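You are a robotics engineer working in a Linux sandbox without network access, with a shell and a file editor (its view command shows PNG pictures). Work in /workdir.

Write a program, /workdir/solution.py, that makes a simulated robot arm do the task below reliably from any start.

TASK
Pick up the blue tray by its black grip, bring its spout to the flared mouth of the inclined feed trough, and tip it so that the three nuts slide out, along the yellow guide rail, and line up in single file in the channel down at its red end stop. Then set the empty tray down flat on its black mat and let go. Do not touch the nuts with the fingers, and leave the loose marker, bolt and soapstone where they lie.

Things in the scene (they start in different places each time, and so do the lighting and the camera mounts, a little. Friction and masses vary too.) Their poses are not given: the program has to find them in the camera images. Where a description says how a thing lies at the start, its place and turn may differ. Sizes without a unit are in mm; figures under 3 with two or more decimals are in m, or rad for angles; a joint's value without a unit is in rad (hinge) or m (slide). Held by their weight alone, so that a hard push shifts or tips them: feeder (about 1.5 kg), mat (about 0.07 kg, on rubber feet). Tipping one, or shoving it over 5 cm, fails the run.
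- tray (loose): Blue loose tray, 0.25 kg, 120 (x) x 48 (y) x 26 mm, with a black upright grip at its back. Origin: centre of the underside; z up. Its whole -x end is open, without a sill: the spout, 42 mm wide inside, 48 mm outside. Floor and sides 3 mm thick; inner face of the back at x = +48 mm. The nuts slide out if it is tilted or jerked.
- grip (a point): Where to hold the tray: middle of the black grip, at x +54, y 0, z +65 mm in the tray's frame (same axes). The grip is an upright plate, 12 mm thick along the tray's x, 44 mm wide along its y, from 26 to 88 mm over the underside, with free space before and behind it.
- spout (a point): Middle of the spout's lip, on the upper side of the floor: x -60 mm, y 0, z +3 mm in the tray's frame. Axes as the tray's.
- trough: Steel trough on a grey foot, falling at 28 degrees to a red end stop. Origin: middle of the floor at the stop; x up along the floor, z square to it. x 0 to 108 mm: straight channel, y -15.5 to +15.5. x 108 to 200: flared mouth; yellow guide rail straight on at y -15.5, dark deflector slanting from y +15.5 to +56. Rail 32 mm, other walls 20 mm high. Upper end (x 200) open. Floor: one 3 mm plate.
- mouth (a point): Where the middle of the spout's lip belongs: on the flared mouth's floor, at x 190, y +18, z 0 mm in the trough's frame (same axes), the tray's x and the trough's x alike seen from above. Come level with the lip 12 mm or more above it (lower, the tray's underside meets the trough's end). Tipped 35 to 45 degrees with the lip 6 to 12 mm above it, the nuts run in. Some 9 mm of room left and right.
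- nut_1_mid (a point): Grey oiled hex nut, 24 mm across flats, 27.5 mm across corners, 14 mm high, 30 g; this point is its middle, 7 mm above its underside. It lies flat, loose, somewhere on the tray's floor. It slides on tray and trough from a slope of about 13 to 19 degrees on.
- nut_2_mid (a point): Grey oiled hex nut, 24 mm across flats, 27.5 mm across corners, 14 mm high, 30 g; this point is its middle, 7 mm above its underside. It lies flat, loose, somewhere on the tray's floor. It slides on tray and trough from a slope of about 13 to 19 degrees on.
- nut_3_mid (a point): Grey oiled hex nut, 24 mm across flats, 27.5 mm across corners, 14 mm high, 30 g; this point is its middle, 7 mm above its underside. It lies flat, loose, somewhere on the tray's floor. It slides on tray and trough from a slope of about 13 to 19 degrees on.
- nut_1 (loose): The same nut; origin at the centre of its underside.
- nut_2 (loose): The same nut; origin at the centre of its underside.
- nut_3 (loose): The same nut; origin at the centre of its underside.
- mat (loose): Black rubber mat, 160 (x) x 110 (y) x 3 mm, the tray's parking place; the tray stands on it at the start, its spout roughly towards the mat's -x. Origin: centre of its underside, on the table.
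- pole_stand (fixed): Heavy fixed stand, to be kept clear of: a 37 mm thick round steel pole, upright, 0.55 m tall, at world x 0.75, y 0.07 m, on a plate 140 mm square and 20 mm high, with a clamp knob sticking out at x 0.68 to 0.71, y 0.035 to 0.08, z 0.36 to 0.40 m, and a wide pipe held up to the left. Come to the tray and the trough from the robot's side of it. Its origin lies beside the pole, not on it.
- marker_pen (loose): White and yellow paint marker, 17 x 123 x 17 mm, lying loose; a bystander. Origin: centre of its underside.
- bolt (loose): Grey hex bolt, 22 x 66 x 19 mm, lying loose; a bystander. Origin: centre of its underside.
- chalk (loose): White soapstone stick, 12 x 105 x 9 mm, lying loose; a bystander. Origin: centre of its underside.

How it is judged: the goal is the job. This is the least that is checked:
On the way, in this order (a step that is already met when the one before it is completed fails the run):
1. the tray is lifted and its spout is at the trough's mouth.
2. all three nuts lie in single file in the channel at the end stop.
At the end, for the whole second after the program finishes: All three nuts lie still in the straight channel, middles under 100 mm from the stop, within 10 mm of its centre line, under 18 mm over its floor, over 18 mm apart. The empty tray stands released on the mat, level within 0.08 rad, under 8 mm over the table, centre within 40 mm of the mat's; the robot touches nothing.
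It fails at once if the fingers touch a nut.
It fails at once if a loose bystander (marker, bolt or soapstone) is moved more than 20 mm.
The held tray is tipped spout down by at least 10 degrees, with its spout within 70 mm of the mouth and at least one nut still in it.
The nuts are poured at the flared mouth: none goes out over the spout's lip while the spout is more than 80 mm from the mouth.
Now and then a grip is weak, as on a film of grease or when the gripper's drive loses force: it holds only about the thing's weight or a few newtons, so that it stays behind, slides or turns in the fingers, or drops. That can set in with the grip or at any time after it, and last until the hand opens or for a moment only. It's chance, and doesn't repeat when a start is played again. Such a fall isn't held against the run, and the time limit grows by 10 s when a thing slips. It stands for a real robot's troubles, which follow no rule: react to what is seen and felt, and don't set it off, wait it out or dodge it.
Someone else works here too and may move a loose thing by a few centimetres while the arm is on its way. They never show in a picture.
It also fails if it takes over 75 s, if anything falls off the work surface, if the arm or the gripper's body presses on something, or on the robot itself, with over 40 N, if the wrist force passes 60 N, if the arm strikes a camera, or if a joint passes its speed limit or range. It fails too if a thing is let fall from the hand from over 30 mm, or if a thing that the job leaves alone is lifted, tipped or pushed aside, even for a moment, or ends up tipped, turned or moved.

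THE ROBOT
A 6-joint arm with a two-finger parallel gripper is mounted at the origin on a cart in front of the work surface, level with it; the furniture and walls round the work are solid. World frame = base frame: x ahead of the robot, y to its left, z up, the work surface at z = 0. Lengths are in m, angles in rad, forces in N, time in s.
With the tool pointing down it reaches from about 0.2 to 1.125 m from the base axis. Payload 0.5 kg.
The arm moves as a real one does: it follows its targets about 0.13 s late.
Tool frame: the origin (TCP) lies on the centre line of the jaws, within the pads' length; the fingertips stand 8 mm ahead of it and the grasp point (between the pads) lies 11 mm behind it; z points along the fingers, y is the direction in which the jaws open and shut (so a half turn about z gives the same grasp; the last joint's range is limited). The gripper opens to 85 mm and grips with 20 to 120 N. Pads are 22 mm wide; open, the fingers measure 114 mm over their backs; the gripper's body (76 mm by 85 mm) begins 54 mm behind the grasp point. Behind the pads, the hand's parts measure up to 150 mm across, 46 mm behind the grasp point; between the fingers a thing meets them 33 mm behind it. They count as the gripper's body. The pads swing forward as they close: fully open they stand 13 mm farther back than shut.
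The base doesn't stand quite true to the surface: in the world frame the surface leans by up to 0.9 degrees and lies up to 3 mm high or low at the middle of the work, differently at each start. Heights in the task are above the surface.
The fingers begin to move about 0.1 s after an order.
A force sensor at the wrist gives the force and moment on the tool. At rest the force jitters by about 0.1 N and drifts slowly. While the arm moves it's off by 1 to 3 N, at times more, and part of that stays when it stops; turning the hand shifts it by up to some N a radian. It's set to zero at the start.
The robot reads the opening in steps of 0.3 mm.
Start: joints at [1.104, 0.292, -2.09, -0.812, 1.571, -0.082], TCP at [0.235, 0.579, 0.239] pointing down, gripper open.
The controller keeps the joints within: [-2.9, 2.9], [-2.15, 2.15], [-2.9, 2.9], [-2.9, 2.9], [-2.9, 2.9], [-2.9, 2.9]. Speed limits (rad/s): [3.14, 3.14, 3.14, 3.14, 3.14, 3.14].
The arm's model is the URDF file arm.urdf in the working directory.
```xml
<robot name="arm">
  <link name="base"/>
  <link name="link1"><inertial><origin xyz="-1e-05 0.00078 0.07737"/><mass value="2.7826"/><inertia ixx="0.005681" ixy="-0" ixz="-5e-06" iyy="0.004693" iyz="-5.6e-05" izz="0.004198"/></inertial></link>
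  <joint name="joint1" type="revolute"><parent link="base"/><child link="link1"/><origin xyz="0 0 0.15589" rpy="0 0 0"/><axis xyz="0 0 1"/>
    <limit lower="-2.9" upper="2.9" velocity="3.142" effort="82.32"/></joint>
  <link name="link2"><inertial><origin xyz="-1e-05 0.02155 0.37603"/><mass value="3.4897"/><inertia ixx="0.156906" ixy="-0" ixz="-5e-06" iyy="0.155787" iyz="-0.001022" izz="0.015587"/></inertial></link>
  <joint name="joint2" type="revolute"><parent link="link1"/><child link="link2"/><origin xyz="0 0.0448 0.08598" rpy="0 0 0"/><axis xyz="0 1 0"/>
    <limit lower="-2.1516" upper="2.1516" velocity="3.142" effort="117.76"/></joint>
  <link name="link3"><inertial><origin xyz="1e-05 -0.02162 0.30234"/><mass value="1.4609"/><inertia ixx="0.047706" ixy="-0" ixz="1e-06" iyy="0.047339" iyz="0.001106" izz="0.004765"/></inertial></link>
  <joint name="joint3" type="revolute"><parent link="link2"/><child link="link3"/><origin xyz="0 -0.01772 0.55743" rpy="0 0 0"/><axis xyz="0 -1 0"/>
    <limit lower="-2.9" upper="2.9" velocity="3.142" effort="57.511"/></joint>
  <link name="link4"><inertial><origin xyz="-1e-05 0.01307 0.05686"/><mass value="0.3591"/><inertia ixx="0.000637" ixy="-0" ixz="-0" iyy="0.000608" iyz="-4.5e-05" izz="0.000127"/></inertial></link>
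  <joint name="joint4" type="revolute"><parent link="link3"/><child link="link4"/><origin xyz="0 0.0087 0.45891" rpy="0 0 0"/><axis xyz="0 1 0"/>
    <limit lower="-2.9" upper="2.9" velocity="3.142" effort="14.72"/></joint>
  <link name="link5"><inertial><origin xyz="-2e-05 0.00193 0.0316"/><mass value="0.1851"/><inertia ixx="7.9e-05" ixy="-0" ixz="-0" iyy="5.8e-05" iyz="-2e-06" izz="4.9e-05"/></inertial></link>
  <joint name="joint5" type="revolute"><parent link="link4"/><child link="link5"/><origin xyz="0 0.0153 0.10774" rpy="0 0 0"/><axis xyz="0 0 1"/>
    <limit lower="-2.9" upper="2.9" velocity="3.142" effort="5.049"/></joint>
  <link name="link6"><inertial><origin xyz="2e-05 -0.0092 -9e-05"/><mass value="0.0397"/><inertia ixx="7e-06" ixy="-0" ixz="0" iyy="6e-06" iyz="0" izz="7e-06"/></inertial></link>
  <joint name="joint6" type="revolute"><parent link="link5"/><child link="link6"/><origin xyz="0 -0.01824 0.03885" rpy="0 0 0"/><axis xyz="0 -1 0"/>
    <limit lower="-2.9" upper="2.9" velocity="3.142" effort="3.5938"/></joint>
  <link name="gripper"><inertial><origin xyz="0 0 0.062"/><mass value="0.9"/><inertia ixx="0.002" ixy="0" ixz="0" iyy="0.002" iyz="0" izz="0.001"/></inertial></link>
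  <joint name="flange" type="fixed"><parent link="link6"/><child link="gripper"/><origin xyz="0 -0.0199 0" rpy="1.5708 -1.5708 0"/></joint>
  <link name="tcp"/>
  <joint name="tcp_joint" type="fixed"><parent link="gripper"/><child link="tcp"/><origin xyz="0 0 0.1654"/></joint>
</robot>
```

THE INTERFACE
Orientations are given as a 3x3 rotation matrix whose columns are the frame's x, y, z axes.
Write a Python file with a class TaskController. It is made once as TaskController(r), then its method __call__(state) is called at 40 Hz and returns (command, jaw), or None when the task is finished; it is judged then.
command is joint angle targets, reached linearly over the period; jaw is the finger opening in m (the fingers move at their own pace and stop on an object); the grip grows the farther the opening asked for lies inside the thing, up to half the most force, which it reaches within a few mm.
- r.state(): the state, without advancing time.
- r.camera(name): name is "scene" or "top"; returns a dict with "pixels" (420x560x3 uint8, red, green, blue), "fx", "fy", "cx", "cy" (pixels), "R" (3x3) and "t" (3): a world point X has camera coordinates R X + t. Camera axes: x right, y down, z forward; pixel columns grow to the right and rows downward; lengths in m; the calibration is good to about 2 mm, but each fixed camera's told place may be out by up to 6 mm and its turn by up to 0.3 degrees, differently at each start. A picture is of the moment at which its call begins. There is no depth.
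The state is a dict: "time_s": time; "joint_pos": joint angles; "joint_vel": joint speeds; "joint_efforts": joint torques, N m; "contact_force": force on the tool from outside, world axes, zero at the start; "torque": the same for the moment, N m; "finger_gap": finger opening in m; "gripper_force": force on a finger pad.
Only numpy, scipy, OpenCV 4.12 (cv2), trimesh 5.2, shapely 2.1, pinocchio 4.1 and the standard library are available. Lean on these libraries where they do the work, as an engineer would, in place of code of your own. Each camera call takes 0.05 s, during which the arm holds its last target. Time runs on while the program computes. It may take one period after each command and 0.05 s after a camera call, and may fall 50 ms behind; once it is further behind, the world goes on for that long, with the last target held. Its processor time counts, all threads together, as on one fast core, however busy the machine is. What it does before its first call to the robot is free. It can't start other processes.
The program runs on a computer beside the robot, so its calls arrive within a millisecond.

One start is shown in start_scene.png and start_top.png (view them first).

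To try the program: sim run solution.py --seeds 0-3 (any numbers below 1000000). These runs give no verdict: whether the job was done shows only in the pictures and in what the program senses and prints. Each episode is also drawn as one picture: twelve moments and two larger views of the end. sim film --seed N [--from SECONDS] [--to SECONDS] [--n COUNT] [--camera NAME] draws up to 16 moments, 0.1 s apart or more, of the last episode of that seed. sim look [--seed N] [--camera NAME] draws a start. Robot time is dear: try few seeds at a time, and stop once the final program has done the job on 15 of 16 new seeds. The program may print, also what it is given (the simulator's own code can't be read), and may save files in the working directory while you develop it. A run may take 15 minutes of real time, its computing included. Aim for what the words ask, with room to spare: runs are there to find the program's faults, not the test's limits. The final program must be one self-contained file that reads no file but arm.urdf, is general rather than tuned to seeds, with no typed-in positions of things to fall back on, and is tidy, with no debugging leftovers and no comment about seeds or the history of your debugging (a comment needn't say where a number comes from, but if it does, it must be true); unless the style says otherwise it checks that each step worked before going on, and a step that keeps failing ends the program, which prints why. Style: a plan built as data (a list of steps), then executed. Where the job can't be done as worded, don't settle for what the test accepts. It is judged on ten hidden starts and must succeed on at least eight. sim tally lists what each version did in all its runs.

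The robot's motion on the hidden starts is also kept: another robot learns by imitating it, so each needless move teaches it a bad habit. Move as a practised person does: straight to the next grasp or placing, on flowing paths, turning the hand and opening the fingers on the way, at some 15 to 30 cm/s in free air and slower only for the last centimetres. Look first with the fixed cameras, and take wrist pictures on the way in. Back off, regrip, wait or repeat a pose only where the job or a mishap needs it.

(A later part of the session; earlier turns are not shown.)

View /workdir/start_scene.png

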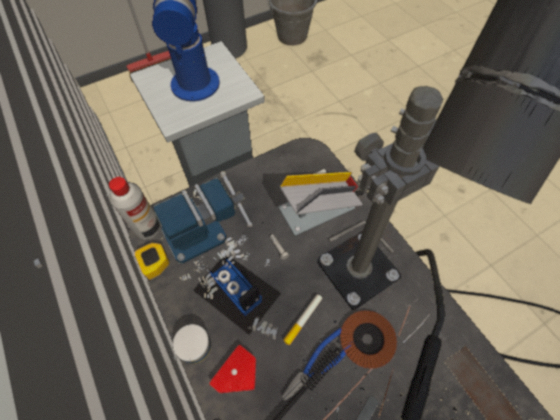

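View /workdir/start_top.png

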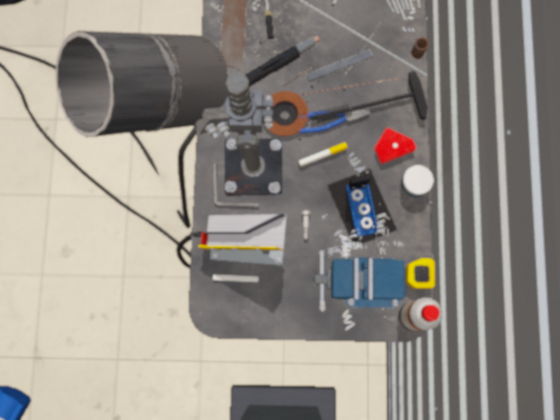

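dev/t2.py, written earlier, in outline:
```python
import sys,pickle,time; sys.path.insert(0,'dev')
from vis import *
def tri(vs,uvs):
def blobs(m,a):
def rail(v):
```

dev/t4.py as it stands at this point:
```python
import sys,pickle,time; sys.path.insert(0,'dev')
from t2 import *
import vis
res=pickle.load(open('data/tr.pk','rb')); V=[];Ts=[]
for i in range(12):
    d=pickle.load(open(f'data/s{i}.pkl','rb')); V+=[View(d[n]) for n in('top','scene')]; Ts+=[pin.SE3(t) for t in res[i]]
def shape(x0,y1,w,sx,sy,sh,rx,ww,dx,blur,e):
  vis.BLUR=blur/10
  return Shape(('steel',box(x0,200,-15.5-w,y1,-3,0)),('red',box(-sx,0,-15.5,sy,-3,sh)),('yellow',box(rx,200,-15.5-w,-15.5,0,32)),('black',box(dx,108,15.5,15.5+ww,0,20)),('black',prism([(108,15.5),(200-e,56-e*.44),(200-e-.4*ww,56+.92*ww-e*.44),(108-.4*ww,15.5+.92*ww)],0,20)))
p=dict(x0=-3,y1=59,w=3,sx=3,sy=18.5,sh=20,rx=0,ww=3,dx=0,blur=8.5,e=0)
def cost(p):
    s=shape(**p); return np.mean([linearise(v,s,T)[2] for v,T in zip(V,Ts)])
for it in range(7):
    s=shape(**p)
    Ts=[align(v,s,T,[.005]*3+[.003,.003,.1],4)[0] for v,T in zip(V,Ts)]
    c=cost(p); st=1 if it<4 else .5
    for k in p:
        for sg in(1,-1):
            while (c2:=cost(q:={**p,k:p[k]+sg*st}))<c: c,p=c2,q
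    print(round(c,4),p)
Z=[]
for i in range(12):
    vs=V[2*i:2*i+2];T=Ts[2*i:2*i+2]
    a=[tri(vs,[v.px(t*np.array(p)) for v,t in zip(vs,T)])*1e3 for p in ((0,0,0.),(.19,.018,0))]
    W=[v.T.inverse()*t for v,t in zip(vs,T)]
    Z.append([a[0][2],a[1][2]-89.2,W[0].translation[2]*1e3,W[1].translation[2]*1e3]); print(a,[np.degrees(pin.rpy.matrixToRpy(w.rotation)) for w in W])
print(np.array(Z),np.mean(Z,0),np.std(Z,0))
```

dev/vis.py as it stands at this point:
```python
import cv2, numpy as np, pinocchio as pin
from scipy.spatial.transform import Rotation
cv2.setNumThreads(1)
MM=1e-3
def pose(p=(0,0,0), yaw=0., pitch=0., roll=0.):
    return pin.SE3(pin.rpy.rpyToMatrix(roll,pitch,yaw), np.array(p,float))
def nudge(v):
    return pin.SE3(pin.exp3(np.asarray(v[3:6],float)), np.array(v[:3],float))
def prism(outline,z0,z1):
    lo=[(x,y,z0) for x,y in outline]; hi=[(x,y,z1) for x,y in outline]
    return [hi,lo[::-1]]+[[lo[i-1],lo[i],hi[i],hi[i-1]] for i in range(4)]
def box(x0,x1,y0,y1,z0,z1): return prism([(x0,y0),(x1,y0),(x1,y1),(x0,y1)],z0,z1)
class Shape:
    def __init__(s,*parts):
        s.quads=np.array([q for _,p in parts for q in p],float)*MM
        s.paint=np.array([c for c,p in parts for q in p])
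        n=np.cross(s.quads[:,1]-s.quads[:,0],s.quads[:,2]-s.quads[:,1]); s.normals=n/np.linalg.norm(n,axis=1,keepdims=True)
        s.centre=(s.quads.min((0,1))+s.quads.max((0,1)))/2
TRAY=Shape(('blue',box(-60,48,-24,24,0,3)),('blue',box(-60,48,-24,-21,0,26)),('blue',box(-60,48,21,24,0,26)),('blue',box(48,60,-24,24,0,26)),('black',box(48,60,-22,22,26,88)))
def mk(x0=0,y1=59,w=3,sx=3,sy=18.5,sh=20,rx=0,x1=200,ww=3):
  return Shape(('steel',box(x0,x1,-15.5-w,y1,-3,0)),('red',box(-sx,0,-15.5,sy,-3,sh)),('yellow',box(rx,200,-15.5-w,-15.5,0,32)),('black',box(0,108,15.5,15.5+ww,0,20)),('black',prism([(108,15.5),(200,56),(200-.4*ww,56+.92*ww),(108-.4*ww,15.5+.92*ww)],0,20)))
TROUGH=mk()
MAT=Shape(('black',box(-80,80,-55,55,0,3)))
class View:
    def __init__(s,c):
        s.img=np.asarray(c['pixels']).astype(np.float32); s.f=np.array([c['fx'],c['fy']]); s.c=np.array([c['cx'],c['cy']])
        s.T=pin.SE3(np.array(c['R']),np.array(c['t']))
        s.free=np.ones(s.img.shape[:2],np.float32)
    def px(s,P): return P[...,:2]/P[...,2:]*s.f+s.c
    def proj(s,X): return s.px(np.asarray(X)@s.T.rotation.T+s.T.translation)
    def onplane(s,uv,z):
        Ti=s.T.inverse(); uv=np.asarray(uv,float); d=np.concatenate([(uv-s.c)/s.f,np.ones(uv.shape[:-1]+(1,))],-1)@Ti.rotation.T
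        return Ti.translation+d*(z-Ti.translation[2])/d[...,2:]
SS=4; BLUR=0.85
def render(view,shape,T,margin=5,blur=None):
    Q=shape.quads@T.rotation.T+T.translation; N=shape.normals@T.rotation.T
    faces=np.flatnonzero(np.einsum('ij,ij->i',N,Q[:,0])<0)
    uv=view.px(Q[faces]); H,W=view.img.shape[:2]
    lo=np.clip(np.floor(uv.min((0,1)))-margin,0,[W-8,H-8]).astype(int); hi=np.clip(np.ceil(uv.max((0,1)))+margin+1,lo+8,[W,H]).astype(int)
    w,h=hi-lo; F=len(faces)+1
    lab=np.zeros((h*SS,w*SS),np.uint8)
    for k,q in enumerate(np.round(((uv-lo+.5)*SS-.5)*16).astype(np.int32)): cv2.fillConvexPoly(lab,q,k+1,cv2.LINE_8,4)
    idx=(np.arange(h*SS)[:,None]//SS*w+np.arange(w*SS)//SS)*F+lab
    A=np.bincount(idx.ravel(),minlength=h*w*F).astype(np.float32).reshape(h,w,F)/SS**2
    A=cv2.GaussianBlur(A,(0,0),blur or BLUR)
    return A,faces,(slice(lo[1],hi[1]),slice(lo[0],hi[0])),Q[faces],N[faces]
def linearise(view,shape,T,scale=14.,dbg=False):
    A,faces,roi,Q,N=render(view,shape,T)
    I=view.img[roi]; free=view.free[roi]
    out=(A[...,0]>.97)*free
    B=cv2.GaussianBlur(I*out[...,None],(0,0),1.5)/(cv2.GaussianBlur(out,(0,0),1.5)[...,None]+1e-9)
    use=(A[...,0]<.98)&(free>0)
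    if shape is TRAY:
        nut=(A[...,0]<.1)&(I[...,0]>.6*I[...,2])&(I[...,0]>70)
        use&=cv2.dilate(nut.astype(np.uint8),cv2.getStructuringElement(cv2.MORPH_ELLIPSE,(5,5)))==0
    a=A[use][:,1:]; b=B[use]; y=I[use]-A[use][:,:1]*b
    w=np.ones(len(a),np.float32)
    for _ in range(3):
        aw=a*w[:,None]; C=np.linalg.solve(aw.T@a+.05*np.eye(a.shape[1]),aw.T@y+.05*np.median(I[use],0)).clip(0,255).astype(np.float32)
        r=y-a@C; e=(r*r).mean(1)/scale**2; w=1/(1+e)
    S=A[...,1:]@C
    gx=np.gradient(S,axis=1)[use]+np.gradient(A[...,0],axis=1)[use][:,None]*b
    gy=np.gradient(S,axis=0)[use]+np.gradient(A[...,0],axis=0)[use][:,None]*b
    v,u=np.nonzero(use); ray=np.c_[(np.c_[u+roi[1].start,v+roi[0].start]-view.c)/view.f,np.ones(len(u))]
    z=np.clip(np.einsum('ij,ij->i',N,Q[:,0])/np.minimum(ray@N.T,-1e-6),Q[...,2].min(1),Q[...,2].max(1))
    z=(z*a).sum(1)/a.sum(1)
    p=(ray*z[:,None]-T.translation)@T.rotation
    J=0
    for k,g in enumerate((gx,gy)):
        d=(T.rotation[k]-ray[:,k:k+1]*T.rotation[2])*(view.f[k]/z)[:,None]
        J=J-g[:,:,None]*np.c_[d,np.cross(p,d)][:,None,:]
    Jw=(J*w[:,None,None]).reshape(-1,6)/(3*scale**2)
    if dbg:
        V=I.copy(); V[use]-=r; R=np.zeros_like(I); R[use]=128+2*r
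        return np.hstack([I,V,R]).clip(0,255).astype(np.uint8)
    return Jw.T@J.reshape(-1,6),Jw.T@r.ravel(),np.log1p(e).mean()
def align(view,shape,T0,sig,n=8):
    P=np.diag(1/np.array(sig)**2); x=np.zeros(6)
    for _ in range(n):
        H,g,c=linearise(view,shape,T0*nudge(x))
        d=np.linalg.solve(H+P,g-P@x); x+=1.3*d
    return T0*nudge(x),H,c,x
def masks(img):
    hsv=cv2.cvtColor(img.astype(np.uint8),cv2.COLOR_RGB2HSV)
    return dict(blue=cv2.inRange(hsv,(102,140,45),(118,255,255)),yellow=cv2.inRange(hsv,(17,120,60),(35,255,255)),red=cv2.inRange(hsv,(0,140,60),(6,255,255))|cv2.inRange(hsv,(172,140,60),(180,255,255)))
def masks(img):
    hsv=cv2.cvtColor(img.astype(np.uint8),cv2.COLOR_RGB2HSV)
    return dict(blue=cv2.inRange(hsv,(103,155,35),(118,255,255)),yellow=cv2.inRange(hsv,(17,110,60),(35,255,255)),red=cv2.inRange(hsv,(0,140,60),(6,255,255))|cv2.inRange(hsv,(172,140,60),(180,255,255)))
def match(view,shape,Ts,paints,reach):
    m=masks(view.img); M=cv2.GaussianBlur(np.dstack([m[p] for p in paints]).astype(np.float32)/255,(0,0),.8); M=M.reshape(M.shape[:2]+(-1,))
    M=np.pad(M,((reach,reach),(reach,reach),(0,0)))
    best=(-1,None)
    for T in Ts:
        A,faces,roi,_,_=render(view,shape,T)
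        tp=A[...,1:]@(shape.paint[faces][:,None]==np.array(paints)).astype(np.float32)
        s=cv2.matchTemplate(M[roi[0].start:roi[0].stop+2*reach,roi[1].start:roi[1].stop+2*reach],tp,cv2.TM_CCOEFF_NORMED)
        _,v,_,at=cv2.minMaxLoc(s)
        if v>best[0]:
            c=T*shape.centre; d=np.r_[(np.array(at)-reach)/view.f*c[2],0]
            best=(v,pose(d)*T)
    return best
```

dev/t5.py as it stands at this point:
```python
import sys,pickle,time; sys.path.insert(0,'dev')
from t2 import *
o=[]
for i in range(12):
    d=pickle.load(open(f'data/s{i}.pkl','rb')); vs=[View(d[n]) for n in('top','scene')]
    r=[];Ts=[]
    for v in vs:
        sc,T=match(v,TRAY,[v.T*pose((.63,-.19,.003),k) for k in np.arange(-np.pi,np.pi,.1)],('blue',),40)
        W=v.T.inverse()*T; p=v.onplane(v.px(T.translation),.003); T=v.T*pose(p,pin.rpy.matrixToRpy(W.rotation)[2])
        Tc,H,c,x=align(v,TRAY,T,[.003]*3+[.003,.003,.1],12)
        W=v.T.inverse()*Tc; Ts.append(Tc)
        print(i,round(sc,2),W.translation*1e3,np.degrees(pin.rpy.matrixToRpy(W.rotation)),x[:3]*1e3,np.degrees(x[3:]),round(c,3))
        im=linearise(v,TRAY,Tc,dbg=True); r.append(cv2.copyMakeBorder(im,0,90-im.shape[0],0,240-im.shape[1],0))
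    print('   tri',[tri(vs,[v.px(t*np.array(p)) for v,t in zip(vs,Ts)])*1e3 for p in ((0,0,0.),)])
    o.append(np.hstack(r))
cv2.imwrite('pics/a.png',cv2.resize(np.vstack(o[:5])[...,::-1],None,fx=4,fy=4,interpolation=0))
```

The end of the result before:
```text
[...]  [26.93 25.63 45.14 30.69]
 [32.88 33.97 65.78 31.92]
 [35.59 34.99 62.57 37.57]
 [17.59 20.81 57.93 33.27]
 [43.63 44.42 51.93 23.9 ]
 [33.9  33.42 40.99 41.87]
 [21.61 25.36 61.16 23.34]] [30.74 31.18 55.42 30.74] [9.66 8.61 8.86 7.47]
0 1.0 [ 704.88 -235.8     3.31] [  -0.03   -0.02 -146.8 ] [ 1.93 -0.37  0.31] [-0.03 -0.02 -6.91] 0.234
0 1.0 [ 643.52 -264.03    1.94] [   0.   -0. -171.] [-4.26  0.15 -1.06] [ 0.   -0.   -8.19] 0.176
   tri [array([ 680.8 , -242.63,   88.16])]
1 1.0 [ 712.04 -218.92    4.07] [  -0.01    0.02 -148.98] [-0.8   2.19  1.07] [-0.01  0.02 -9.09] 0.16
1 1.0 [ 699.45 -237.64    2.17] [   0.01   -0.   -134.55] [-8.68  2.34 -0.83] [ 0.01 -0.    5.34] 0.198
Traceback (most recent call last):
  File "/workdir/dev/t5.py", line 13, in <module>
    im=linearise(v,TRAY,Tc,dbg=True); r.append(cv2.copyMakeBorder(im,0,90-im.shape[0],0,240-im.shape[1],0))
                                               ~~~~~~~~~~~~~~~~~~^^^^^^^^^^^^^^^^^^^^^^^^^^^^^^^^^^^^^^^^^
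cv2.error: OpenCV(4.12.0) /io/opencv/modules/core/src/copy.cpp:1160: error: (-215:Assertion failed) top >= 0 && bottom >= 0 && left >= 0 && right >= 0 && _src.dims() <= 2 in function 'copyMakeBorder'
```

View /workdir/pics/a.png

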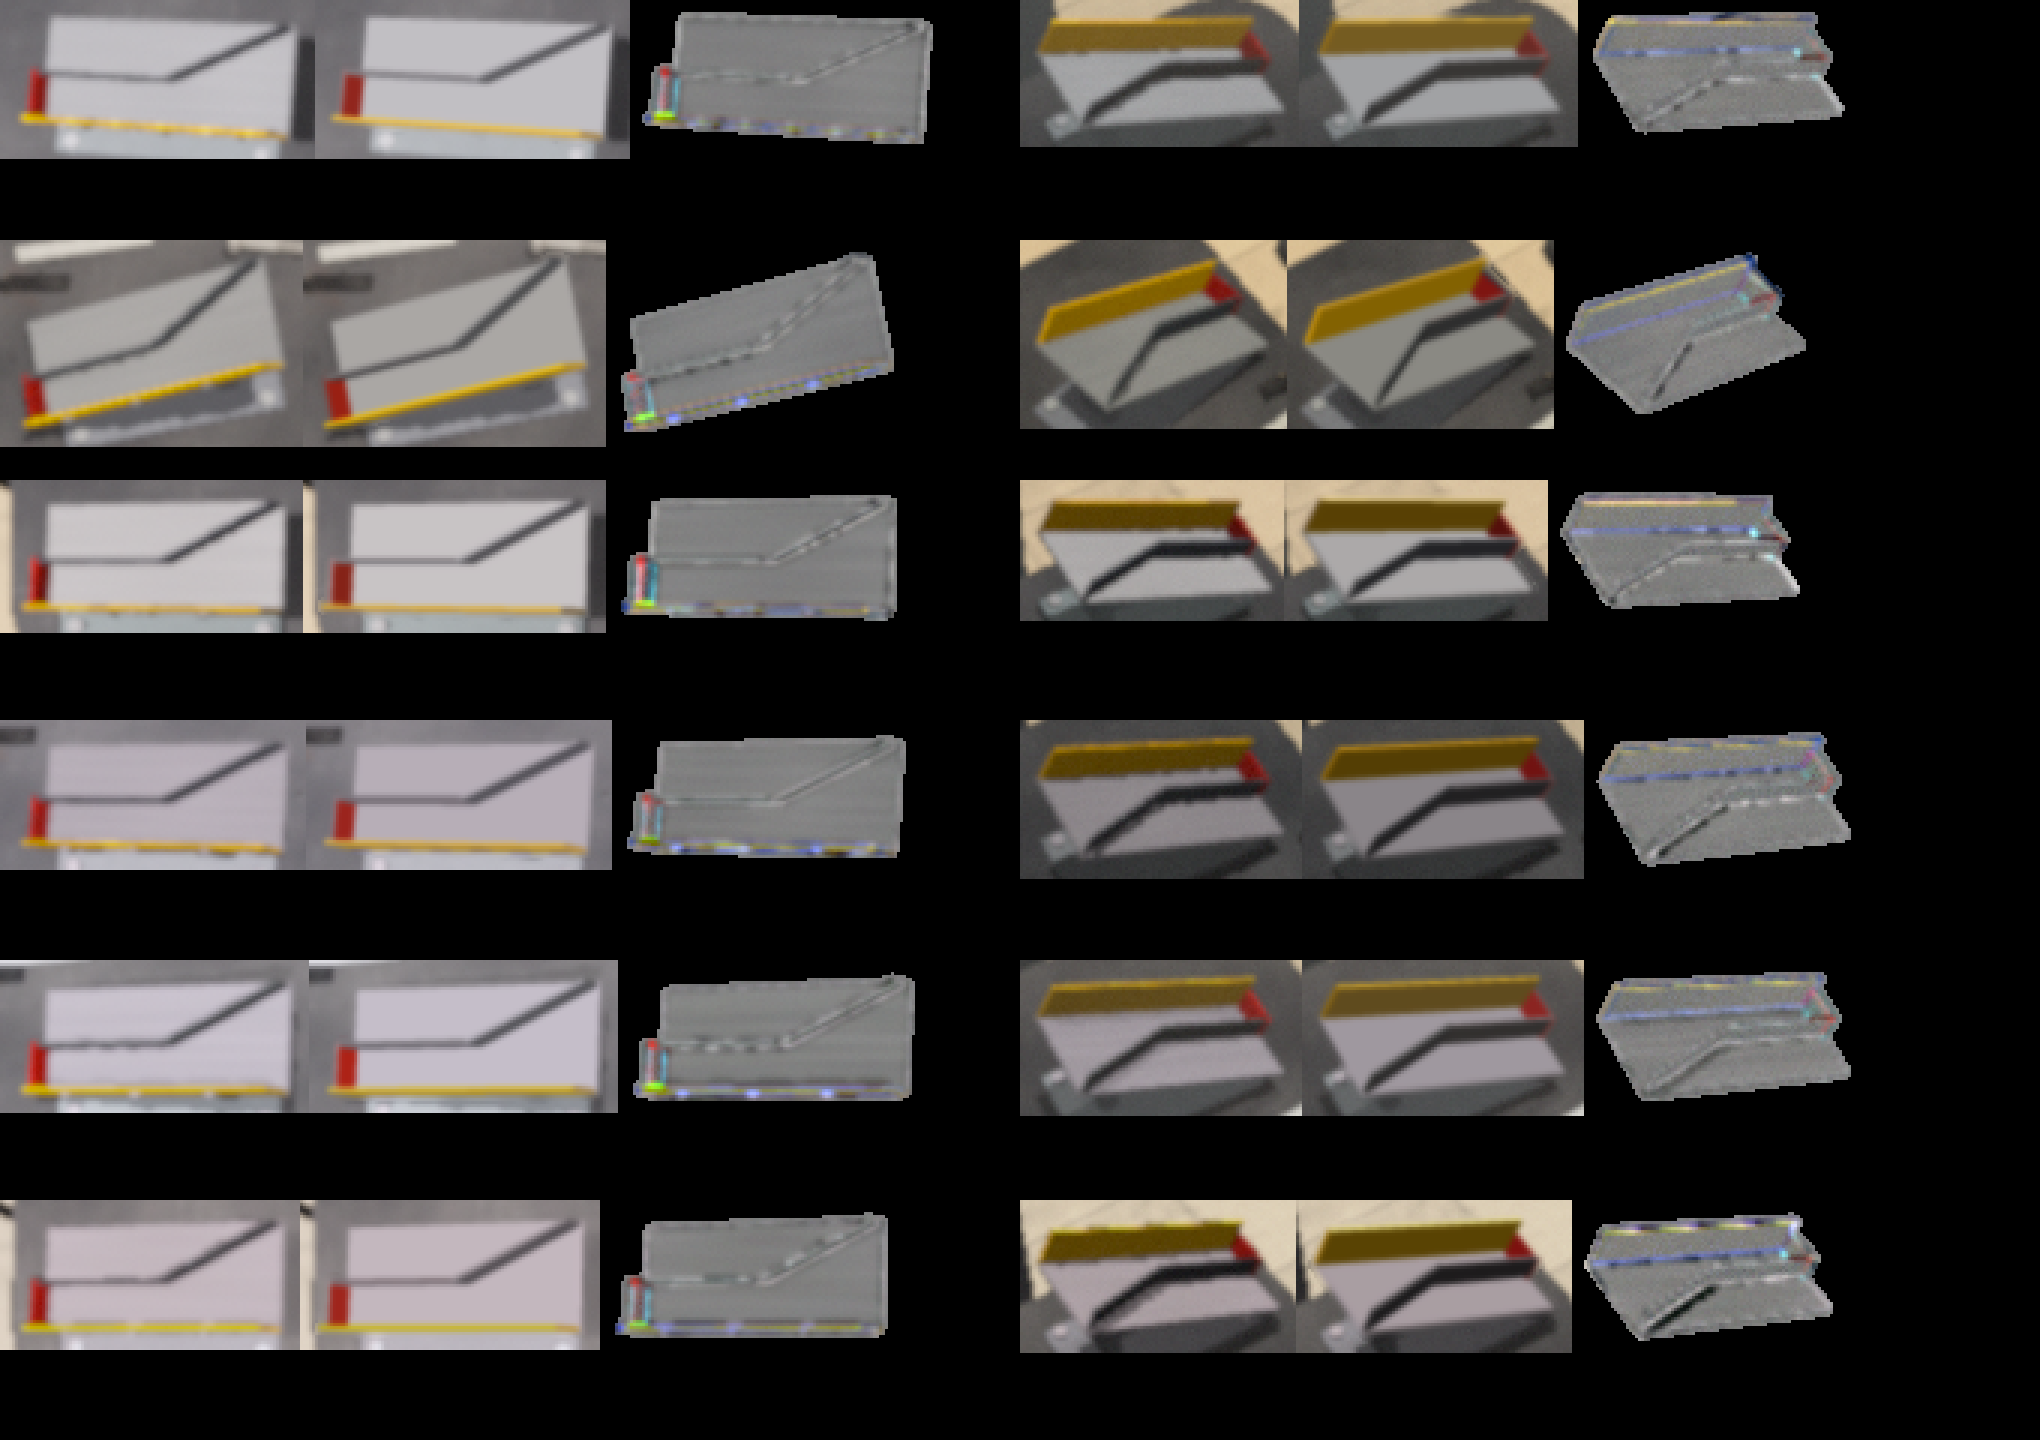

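```bash
cd /workdir; python3 - <<'E'
s=open('dev/vis.py').read()
s=s.replace("tp,cv2.TM_CCOEFF_NORMED)","tp,cv2.TM_CCOEFF)/(((tp-tp.mean((0,1)))**2).sum())").replace("BLUR=0.85","BLUR=0.95")
open('dev/vis.py','w').write(s)
E
cat > dev/t5.py <<'E'
import sys,pickle,time; sys.path.insert(0,'dev')
from t2 import *
o=[];Z=[]
for i in range(12):
    d=pickle.load(open(f'data/s{i}.pkl','rb')); vs=[View(d[n]) for n in('top','scene')]
    r=[];Ts=[];z=[]
    for v in vs:
        sc,T=match(v,TRAY,[v.T*pose((.63,-.19,.003),k) for k in np.arange(-np.pi,np.pi,.1)],('blue',),30)
        W=v.T.inverse()*T; p=v.onplane(v.px(T.translation),.003); T=v.T*pose(p,pin.rpy.matrixToRpy(W.rotation)[2])
        Tc,H,c,x=align(v,TRAY,T,[.003]*3+[.003,.003,.1],12)
        W=v.T.inverse()*Tc; Ts.append(Tc)
        print(i,round(sc,2),W.translation*1e3,np.degrees(pin.rpy.matrixToRpy(W.rotation)),x[:3]*1e3,np.degrees(x[3:]),round(c,3))
        z.append((v.T.inverse()*align(v,TRAY,Tc,[.05]*3+[.003,.003,.1],12)[0]).translation[2]*1e3)
        A,_,roi,_,_=render(v,TRAY,Tc)
        im=linearise(v,TRAY,Tc,dbg=True); r.append(cv2.copyMakeBorder(im,0,90-im.shape[0],0,260-im.shape[1],0))
        v.free[roi]*=A[...,0]>.95
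        M=T
        for _ in range(4): M=align(v,MAT,M,[.01]*3+[.001,.001,.1],12)[0]
        M,_,c,_=align(v,MAT,M,[.05]*3+[.001,.001,.1],12)
        z+=[(v.T.inverse()*M).translation[2]*1e3]
    a=tri(vs,[v.px(t*np.zeros(3)) for v,t in zip(vs,Ts)])*1e3
    print('   tri',a,np.array(z)); Z.append(z+[a[2]])
    o.append(np.hstack(r))
print(np.median(Z,0),np.mean(Z,0))
cv2.imwrite('pics/a.png',cv2.resize(np.vstack(o[:5])[...,::-1],None,fx=4,fy=4,interpolation=0))
E
OMP_NUM_THREADS=1 python3 dev/t5.py
```

```text
0 0.46 [ 643.94 -128.37    7.86] [0.22 0.01 0.83] [0.39 2.93 4.86] [ 0.22  0.   -2.52] 0.225
0 0.44 [ 635.05 -125.39    5.07] [0.01 0.12 0.34] [0.38 1.08 2.07] [ 0.02  0.12 -3.01] 0.211
   tri [ 641.3  -127.6    21.27] [ 21.59 -11.94   4.65   0.45]
1 0.35 [ 608.66 -118.16    3.65] [  -0.15    0.02 -154.06] [ 0.09 -4.17  0.65] [-0.15  0.02 -2.71] 0.548
1 0.41 [ 626.78 -118.2    -3.49] [  -0.13    0.1  -154.55] [ 7.1  -4.83 -6.49] [-0.13  0.1  -3.2 ] 0.314
   tri [ 614.73 -117.73  -29.67] [ 27.25  -8.51 -46.72 -14.53]
2 0.41 [ 627.37 -147.9    11.62] [ -0.09   0.09 -32.43] [-1.7  -0.45  8.62] [-0.1   0.09  4.33] 0.392
2 0.48 [ 622.85 -144.81    2.64] [  0.1    0.05 -31.01] [ 0.64  0.21 -0.36] [0.1  0.05 0.02] 0.3
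   tri [ 627.08 -147.04   14.49] [56.25 -5.82  1.45 -8.85]
3 0.44 [ 644.79 -178.48    7.11] [0.14 0.03 1.44] [-1.66  0.69  4.11] [ 0.14  0.02 -1.9 ] 0.255
3 0.57 [ 646.13 -173.24    0.01] [ 0.1  -0.19  1.39] [-1.89 -0.08 -2.99] [ 0.09 -0.19 -1.95] 0.214
   tri [ 646.4  -176.19    3.61] [ 31.35 -63.47  -6.34 -24.71]
4 0.5 [ 649.19 -152.76    7.4 ] [ 0.26 -0.05  5.58] [-0.15  2.    4.4 ] [ 0.26 -0.04  2.23] 0.225
4 0.51 [ 651.04 -154.04    5.56] [0.01 0.19 5.98] [1.65 1.35 2.56] [ 0.02  0.19 -3.1 ] 0.203
   tri [ 649.99 -153.54    2.46] [ 20.15 -25.72   9.27  -8.1 ]
5 0.52 [ 653.75 -158.32   15.45] [ 0.01  0.51 42.84] [ 1.54  2.19 12.45] [ 0.01  0.51 -0.61] 0.345
5 0.61 [ 660.13 -161.05    2.01] [ 0.36 -0.02 43.78] [ 2.33 -0.   -0.99] [ 0.36 -0.02  0.33] 0.291
   tri [ 657.86 -160.33   -4.55] [ 44.16 -21.28   1.05  -3.  ]
6 0.29 [ 631.68 -196.58    3.96] [   0.07   -0.02 -169.05] [-1.2   4.41  0.96] [ 0.07 -0.02  5.22] 0.233
6 0.43 [ 655.93 -187.64    4.54] [ 0.05  0.12 11.07] [-2.35  0.1   1.54] [0.05 0.12 2.  ] 0.189
   tri [ 639.97 -193.42  -32.29] [  4.46 -17.7    5.9   -2.57]
7 0.53 [ 661.8  -158.2     3.04] [ 0.11 -0.08 26.78] [1.8  0.28 0.04] [ 0.11 -0.08  0.52] 0.262
7 0.51 [ 654.43 -153.57   -1.25] [ 0.31 -0.09 27.14] [ 1.91  0.63 -4.25] [ 0.32 -0.09  0.87] 0.196
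   tri [ 659.55 -156.24   15.36] [  5.02 -28.09 -20.23 -25.87]
8 0.31 [ 631.74 -116.06   -0.65] [  0.04   0.03 -37.53] [-5.23  2.13 -3.65] [0.04 0.03 4.96] 0.901
8 0.28 [ 615.29 -100.78    2.49] [ -0.01   0.   167.69] [-3.78 -3.43 -0.51] [-0.01  0.   -7.54] 0.483
   tri [ 626.41 -109.48   35.94] [ -68.85 -613.5    42.15 -478.3 ]
9 0.47 [ 653.21 -117.07    8.52] [0.23 0.12 3.48] [-1.69  4.25  5.52] [0.23 0.12 0.13] 0.341
9 0.4 [ 614.25 -116.89    5.89] [  -0.13    0.03 -176.85] [12.6  -3.53  2.89] [-0.13  0.03 -2.58] 0.374
   tri [ 640.25 -118.25   65.07] [ 41.23 -13.76 -11.96 -12.54]
10 0.36 [ 609.15 -114.98    4.28] [  -0.07   -0.01 -163.82] [-4.15 -3.64  1.28] [-0.07 -0.01 -1.01] 0.29
10 0.36 [ 623.98 -102.97   -7.41] [ 0.18 -0.17 15.69] [  9.48   4.87 -10.41] [ 0.18 -0.18 -4.84] 0.327
   tri [ 616.07 -108.79  -19.8 ] [ 43.52 -13.9   -0.21  -7.04]
11 0.26 [ 637.4  -125.29    4.26] [0.02 0.02 2.38] [ 1.37 -2.9   1.26] [0.02 0.02 4.76] 0.698
11 0.29 [ 604.78 -100.67    0.88] [   0.      0.05 -166.07] [-1.1  -0.45 -2.12] [ 0.    0.05 -3.26] 0.579
   tri [ 627.02 -114.89   64.83] [  14.9  -459.04 -104.7  -583.97]
[ 24.42 -19.49   0.42 -10.7    9.05] [  20.09 -106.89  -10.47  -97.42   11.39]
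```

```bash
cd /workdir; python3 - <<'E'
s=open('dev/vis.py').read()
s=s.replace("I=view.img[roi]; free","I0=view.img[roi]; I=255*(I0/255)**GAM; free")
s=s.replace("(I[...,0]>.6*I[...,2])&(I[...,0]>70)","(I0[...,0]>.6*I0[...,2])&(I0[...,0]>70)")
s=s.replace("    w=np.ones(len(a),np.float32)\n","    k2=(1/(GAM*(np.maximum(I0[use].max(1),50)/255)**(GAM-1)))**2\n    w=k2\n")
s=s.replace("e=(r*r).mean(1)/scale**2; w=1/(1+e)","e=k2*(r*r).mean(1)/scale**2; w=k2/(1+e)")
s=s.replace("SS=4;","GAM=2.2; SS=4;")
s=s.replace("V=I.copy(); V[use]-=r; R=np.zeros_like(I); R[use]=128+2*r","V=I.copy(); V[use]-=r; V=255*(V.clip(0)/255)**(1/GAM); I=I0; R=128+2*(I-V); R[~use]=0")
s=s.replace("def match(","""masks0=masks
def masks(img):
    m=masks0(img); k=cv2.getStructuringElement(cv2.MORPH_ELLIPSE,(17,17))
    b=m['blue']; m['blue']=b|(cv2.morphologyEx(b,cv2.MORPH_CLOSE,k)&cv2.inRange(img[...,2],70,255)); return m
def match(""")
open('dev/vis.py','w').write(s)
s=open('dev/t5.py').read().replace("(.63,-.19,.003)","(.64,-.15,.003)")
open('dev/t5.py','w').write(s)
s=open('dev/t4.py').read().replace("range(7)","range(6)")
open('dev/t4.py','w').write(s)
E
export OMP_NUM_THREADS=1; python3 dev/t4.py & python3 dev/t5.py > /tmp/o; wait; cat /tmp/o
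```

View /workdir/pics/a.png

```text
0.1248 {'x0': -3, 'y1': 59, 'w': 4, 'sx': 2, 'sy': 19.5, 'sh': 20, 'rx': 1, 'ww': 3, 'dx': 2, 'blur': 8.5, 'e': -1}
0.1207 {'x0': -3, 'y1': 59, 'w': 4, 'sx': 2, 'sy': 19.5, 'sh': 20, 'rx': 1, 'ww': 3, 'dx': 2, 'blur': 8.5, 'e': -1}
0.1194 {'x0': -3, 'y1': 59, 'w': 4, 'sx': 2, 'sy': 19.5, 'sh': 20, 'rx': 1, 'ww': 3, 'dx': 2, 'blur': 8.5, 'e': 0}
0.1186 {'x0': -3, 'y1': 59, 'w': 4, 'sx': 2, 'sy': 18.5, 'sh': 20, 'rx': 1, 'ww': 3, 'dx': 3, 'blur': 8.5, 'e': 0}
0.1178 {'x0': -2.5, 'y1': 59, 'w': 4, 'sx': 2, 'sy': 18.5, 'sh': 19.5, 'rx': 1, 'ww': 3, 'dx': 4.0, 'blur': 8.5, 'e': 0.5}
0.1166 {'x0': -2.5, 'y1': 59, 'w': 4, 'sx': 2.5, 'sy': 18.5, 'sh': 19.0, 'rx': 1.5, 'ww': 3, 'dx': 4.5, 'blur': 9.0, 'e': 0.0}
[array([448.47, 139.76,  47.88]), array([453.98, -29.53, 134.42])] [array([ -0.51, -27.47, -94.33]), array([ -0.27, -26.66, -94.77])]
[array([486.13, 174.43,  15.39]), array([535.55,   8.97, 105.03])] [array([ -0.81, -27.71, -79.38]), array([ -0.86, -27.23, -79.85])]
[array([428.25, 180.73,  36.62]), array([437.67,   9.78, 124.4 ])] [array([  0.08, -27.45, -93.13]), array([  0.3 , -26.51, -93.68])]
[array([510.35, 136.16,  21.56]), array([515.65, -34.4 , 112.66])] [array([  0.35, -28.62, -94.47]), array([  1.83, -27.82, -94.56])]
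[array([498.47, 132.35,  31.54]), array([507.31, -37.34, 120.9 ])] [array([ -0.66, -28.04, -93.16]), array([ -0.47, -28.08, -92.99])]
[array([427.7 , 182.02,  25.86]), array([440.15,  10.57, 113.96])] [array([ -1.13, -26.77, -91.85]), array([  1.23, -27.28, -91.79])]
[array([468.98, 120.15,  32.05]), array([494.49, -48.83, 122.33])] [array([ -0.77, -28.35, -87.59]), array([ -0.63, -27.23, -88.26])]
[array([512.95, 147.93,  35.19]), array([528.8 , -22.26, 124.02])] [array([  0.02, -28.05, -90.97]), array([  0.99, -27.13, -91.05])]
[array([464.71, 115.32,  17.45]), array([509.79, -50.32, 109.87])] [array([ -0.37, -28.49, -80.93]), array([  0.68, -28.02, -81.17])]
[array([518.39, 163.88,  42.45]), array([563.07,   1.47, 133.16])] [array([ -0.85, -28.26, -80.94]), array([ -0.74, -27.37, -81.47])]
[array([432.54, 197.56,  33.77]), array([486.26,  34.93, 122.24])] [array([ -1.21, -26.42, -77.57]), array([  1.05, -27.29, -77.88])]
[array([458.07, 204.28,  20.61]), array([491.48,  35.66, 112.95])] [array([ -1.29, -29.24, -85.01]), array([  0.54, -27.  , -86.04])]
[[47.88 45.22 48.59 35.38]
 [15.39 15.83 38.44 25.4 ]
 [36.62 35.2  56.5  26.21]
 [21.56 23.46 49.22 26.28]
 [31.54 31.7  39.23 39.33]
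 [25.86 24.76 33.48 37.85]
 [32.05 33.13 55.11 29.14]
 [35.19 34.82 55.76 34.43]
 [17.45 20.67 48.69 28.02]
 [42.45 43.96 47.14 20.67]
 [33.77 33.04 33.35 40.75]
 [20.61 23.75 57.79 16.16]] [30.03 30.46 46.94 29.97] [9.63 8.63 8.48 7.33]
0 1.0 [ 644.75 -128.68    4.39] [0.08 0.06 0.64] [-2.08  1.13  1.39] [ 0.08  0.06 -2.71] 0.149
0 0.93 [ 635.76 -126.04    5.47] [-0.09  0.06  0.22] [-0.56 -0.45  2.47] [-0.09  0.06  2.61] 0.15
   tri [ 641.57 -127.85   20.33] [ 9.93 -3.59 10.92 15.68]
1 0.99 [ 625.9  -108.78    5.55] [  -0.02    0.05 -154.26] [ 3.03 -1.6   2.55] [-0.02  0.05  2.82] 0.329
1 0.99 [ 650.3  -109.08   -0.06] [ 0.26  0.03 25.35] [-0.34 -0.23 -3.06] [ 0.26  0.02 -0.92] 0.108
   tri [ 634.34 -107.76  -36.96] [ 63.05   5.28 -10.72  -2.64]
2 1.0 [ 628.71 -149.51    6.55] [  0.01   0.13 -30.51] [ 1.5  -1.82  3.55] [0.01 0.13 0.53] 0.404
2 1.0 [ 622.64 -145.22    0.11] [ -0.24   0.05 -29.87] [-1.31 -1.94 -2.89] [-0.24  0.04  1.16] 0.224
   tri [ 627.63 -147.99   14.24] [ 22.3    5.35 -12.09   6.16]
3 0.98 [ 645.33 -178.69    3.57] [-0.06  0.02  1.5 ] [-1.34 -0.94  0.57] [-0.06  0.02 -1.84] 0.189
3 0.99 [ 646.23 -173.65   -0.92] [ 0.18 -0.23  1.46] [-2.68  0.4  -3.92] [ 0.18 -0.23  3.85] 0.159
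   tri [ 646.43 -176.36    2.29] [  8.34 -25.9  -21.67  -6.77]
4 0.99 [ 650.46 -153.23    1.12] [-0.08  0.04  5.45] [-0.96 -0.38 -1.88] [-0.08  0.04  2.1 ] 0.115
4 0.97 [ 650.74 -154.23    2.91] [0.15 0.15 5.9 ] [-0.78 -0.84 -0.09] [0.15 0.15 2.56] 0.135
   tri [ 650.29 -153.66    1.26] [ -3.2  -10.15   0.97   8.37]
5 1.01 [ 653.72 -156.66   17.  ] [-0.05  0.42 42.81] [ 0.32  4.04 14.  ] [-0.05  0.42 -0.64] 0.263
5 1.01 [ 663.21 -161.33    6.44] [ 0.25 -0.26 43.34] [ 0.68 -3.43  3.44] [ 0.25 -0.26 -0.12] 0.161
   tri [ 658.58 -159.52   -7.33] [52.01 -7.71 15.21 11.23]
6 0.82 [ 631.45 -196.1     4.79] [   0.08   -0.11 -168.99] [-1.74  4.7   1.79] [ 0.08 -0.1   5.28] 0.215
6 0.93 [ 655.38 -187.71    1.95] [ 0.13  0.08 11.03] [-0.79 -2.07 -1.05] [0.13 0.08 1.95] 0.118
   tri [ 640.03 -193.36  -33.46] [11.13 -4.4  -3.37 12.91]
7 1.02 [ 662.55 -157.66    1.06] [-0.09 -0.03 26.8 ] [-0.44 -0.04 -1.94] [-0.09 -0.03  0.54] 0.204
7 0.98 [ 657.59 -154.91    4.57] [ 0.23 -0.22 26.87] [-0.16 -2.42  1.57] [ 0.24 -0.22  0.6 ] 0.133
   tri [ 660.2  -156.18   12.99] [-8.7  -8.28 11.17 -3.27]
8 1.0 [ 644.79 -107.98    7.8 ] [  0.01   0.29 -21.  ] [1.04 1.13 4.8 ] [ 0.02  0.29 -1.43] 0.239
8 0.93 [ 648.89 -105.22   -4.27] [  0.03  -0.14 -21.1 ] [-3.06  0.22 -7.27] [ 0.03 -0.14 -1.53] 0.171
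   tri [ 648.01 -107.04   -4.6 ] [ 23.63  -3.84 -21.29   0.73]
9 1.01 [ 654.33 -117.33    3.51] [0.04 0.14 3.42] [-1.76  0.64  0.51] [0.04 0.14 0.07] 0.271
9 1.0 [ 644.6  -115.16    2.27] [ 0.19 -0.03  2.89] [-0.19 -0.34 -0.73] [ 0.19 -0.03 -0.45] 0.155
   tri [ 651.04 -116.64   19.21] [12.9  -7.46  0.94  6.81]
10 0.98 [ 619.01 -111.43    6.98] [   0.01   -0.08 -163.89] [ 0.68 -1.02  3.98] [ 0.01 -0.08 -1.08] 0.207
10 0.94 [ 633.39 -104.81    4.14] [ 0.16  0.06 15.82] [-2.64 -0.12  1.14] [0.16 0.06 1.01] 0.121
   tri [ 624.54 -107.38  -13.73] [37.97 -3.32  4.34 11.28]
11 1.01 [640.45 -87.43  10.53] [ 0.03  0.34 -1.92] [1.06 1.61 7.53] [0.03 0.34 0.46] 0.268
11 1.02 [641.55 -88.98   2.46] [ 0.02 -0.   -2.14] [-0.16  2.   -0.54] [ 0.02 -0.    0.24] 0.13
   tri [641.85 -88.45   2.7 ] [41.47  2.87 -3.61  6.73]
[17.6  -4.12 -1.22  6.77  1.78] [22.57 -5.09 -2.43  5.6  -1.92]
```

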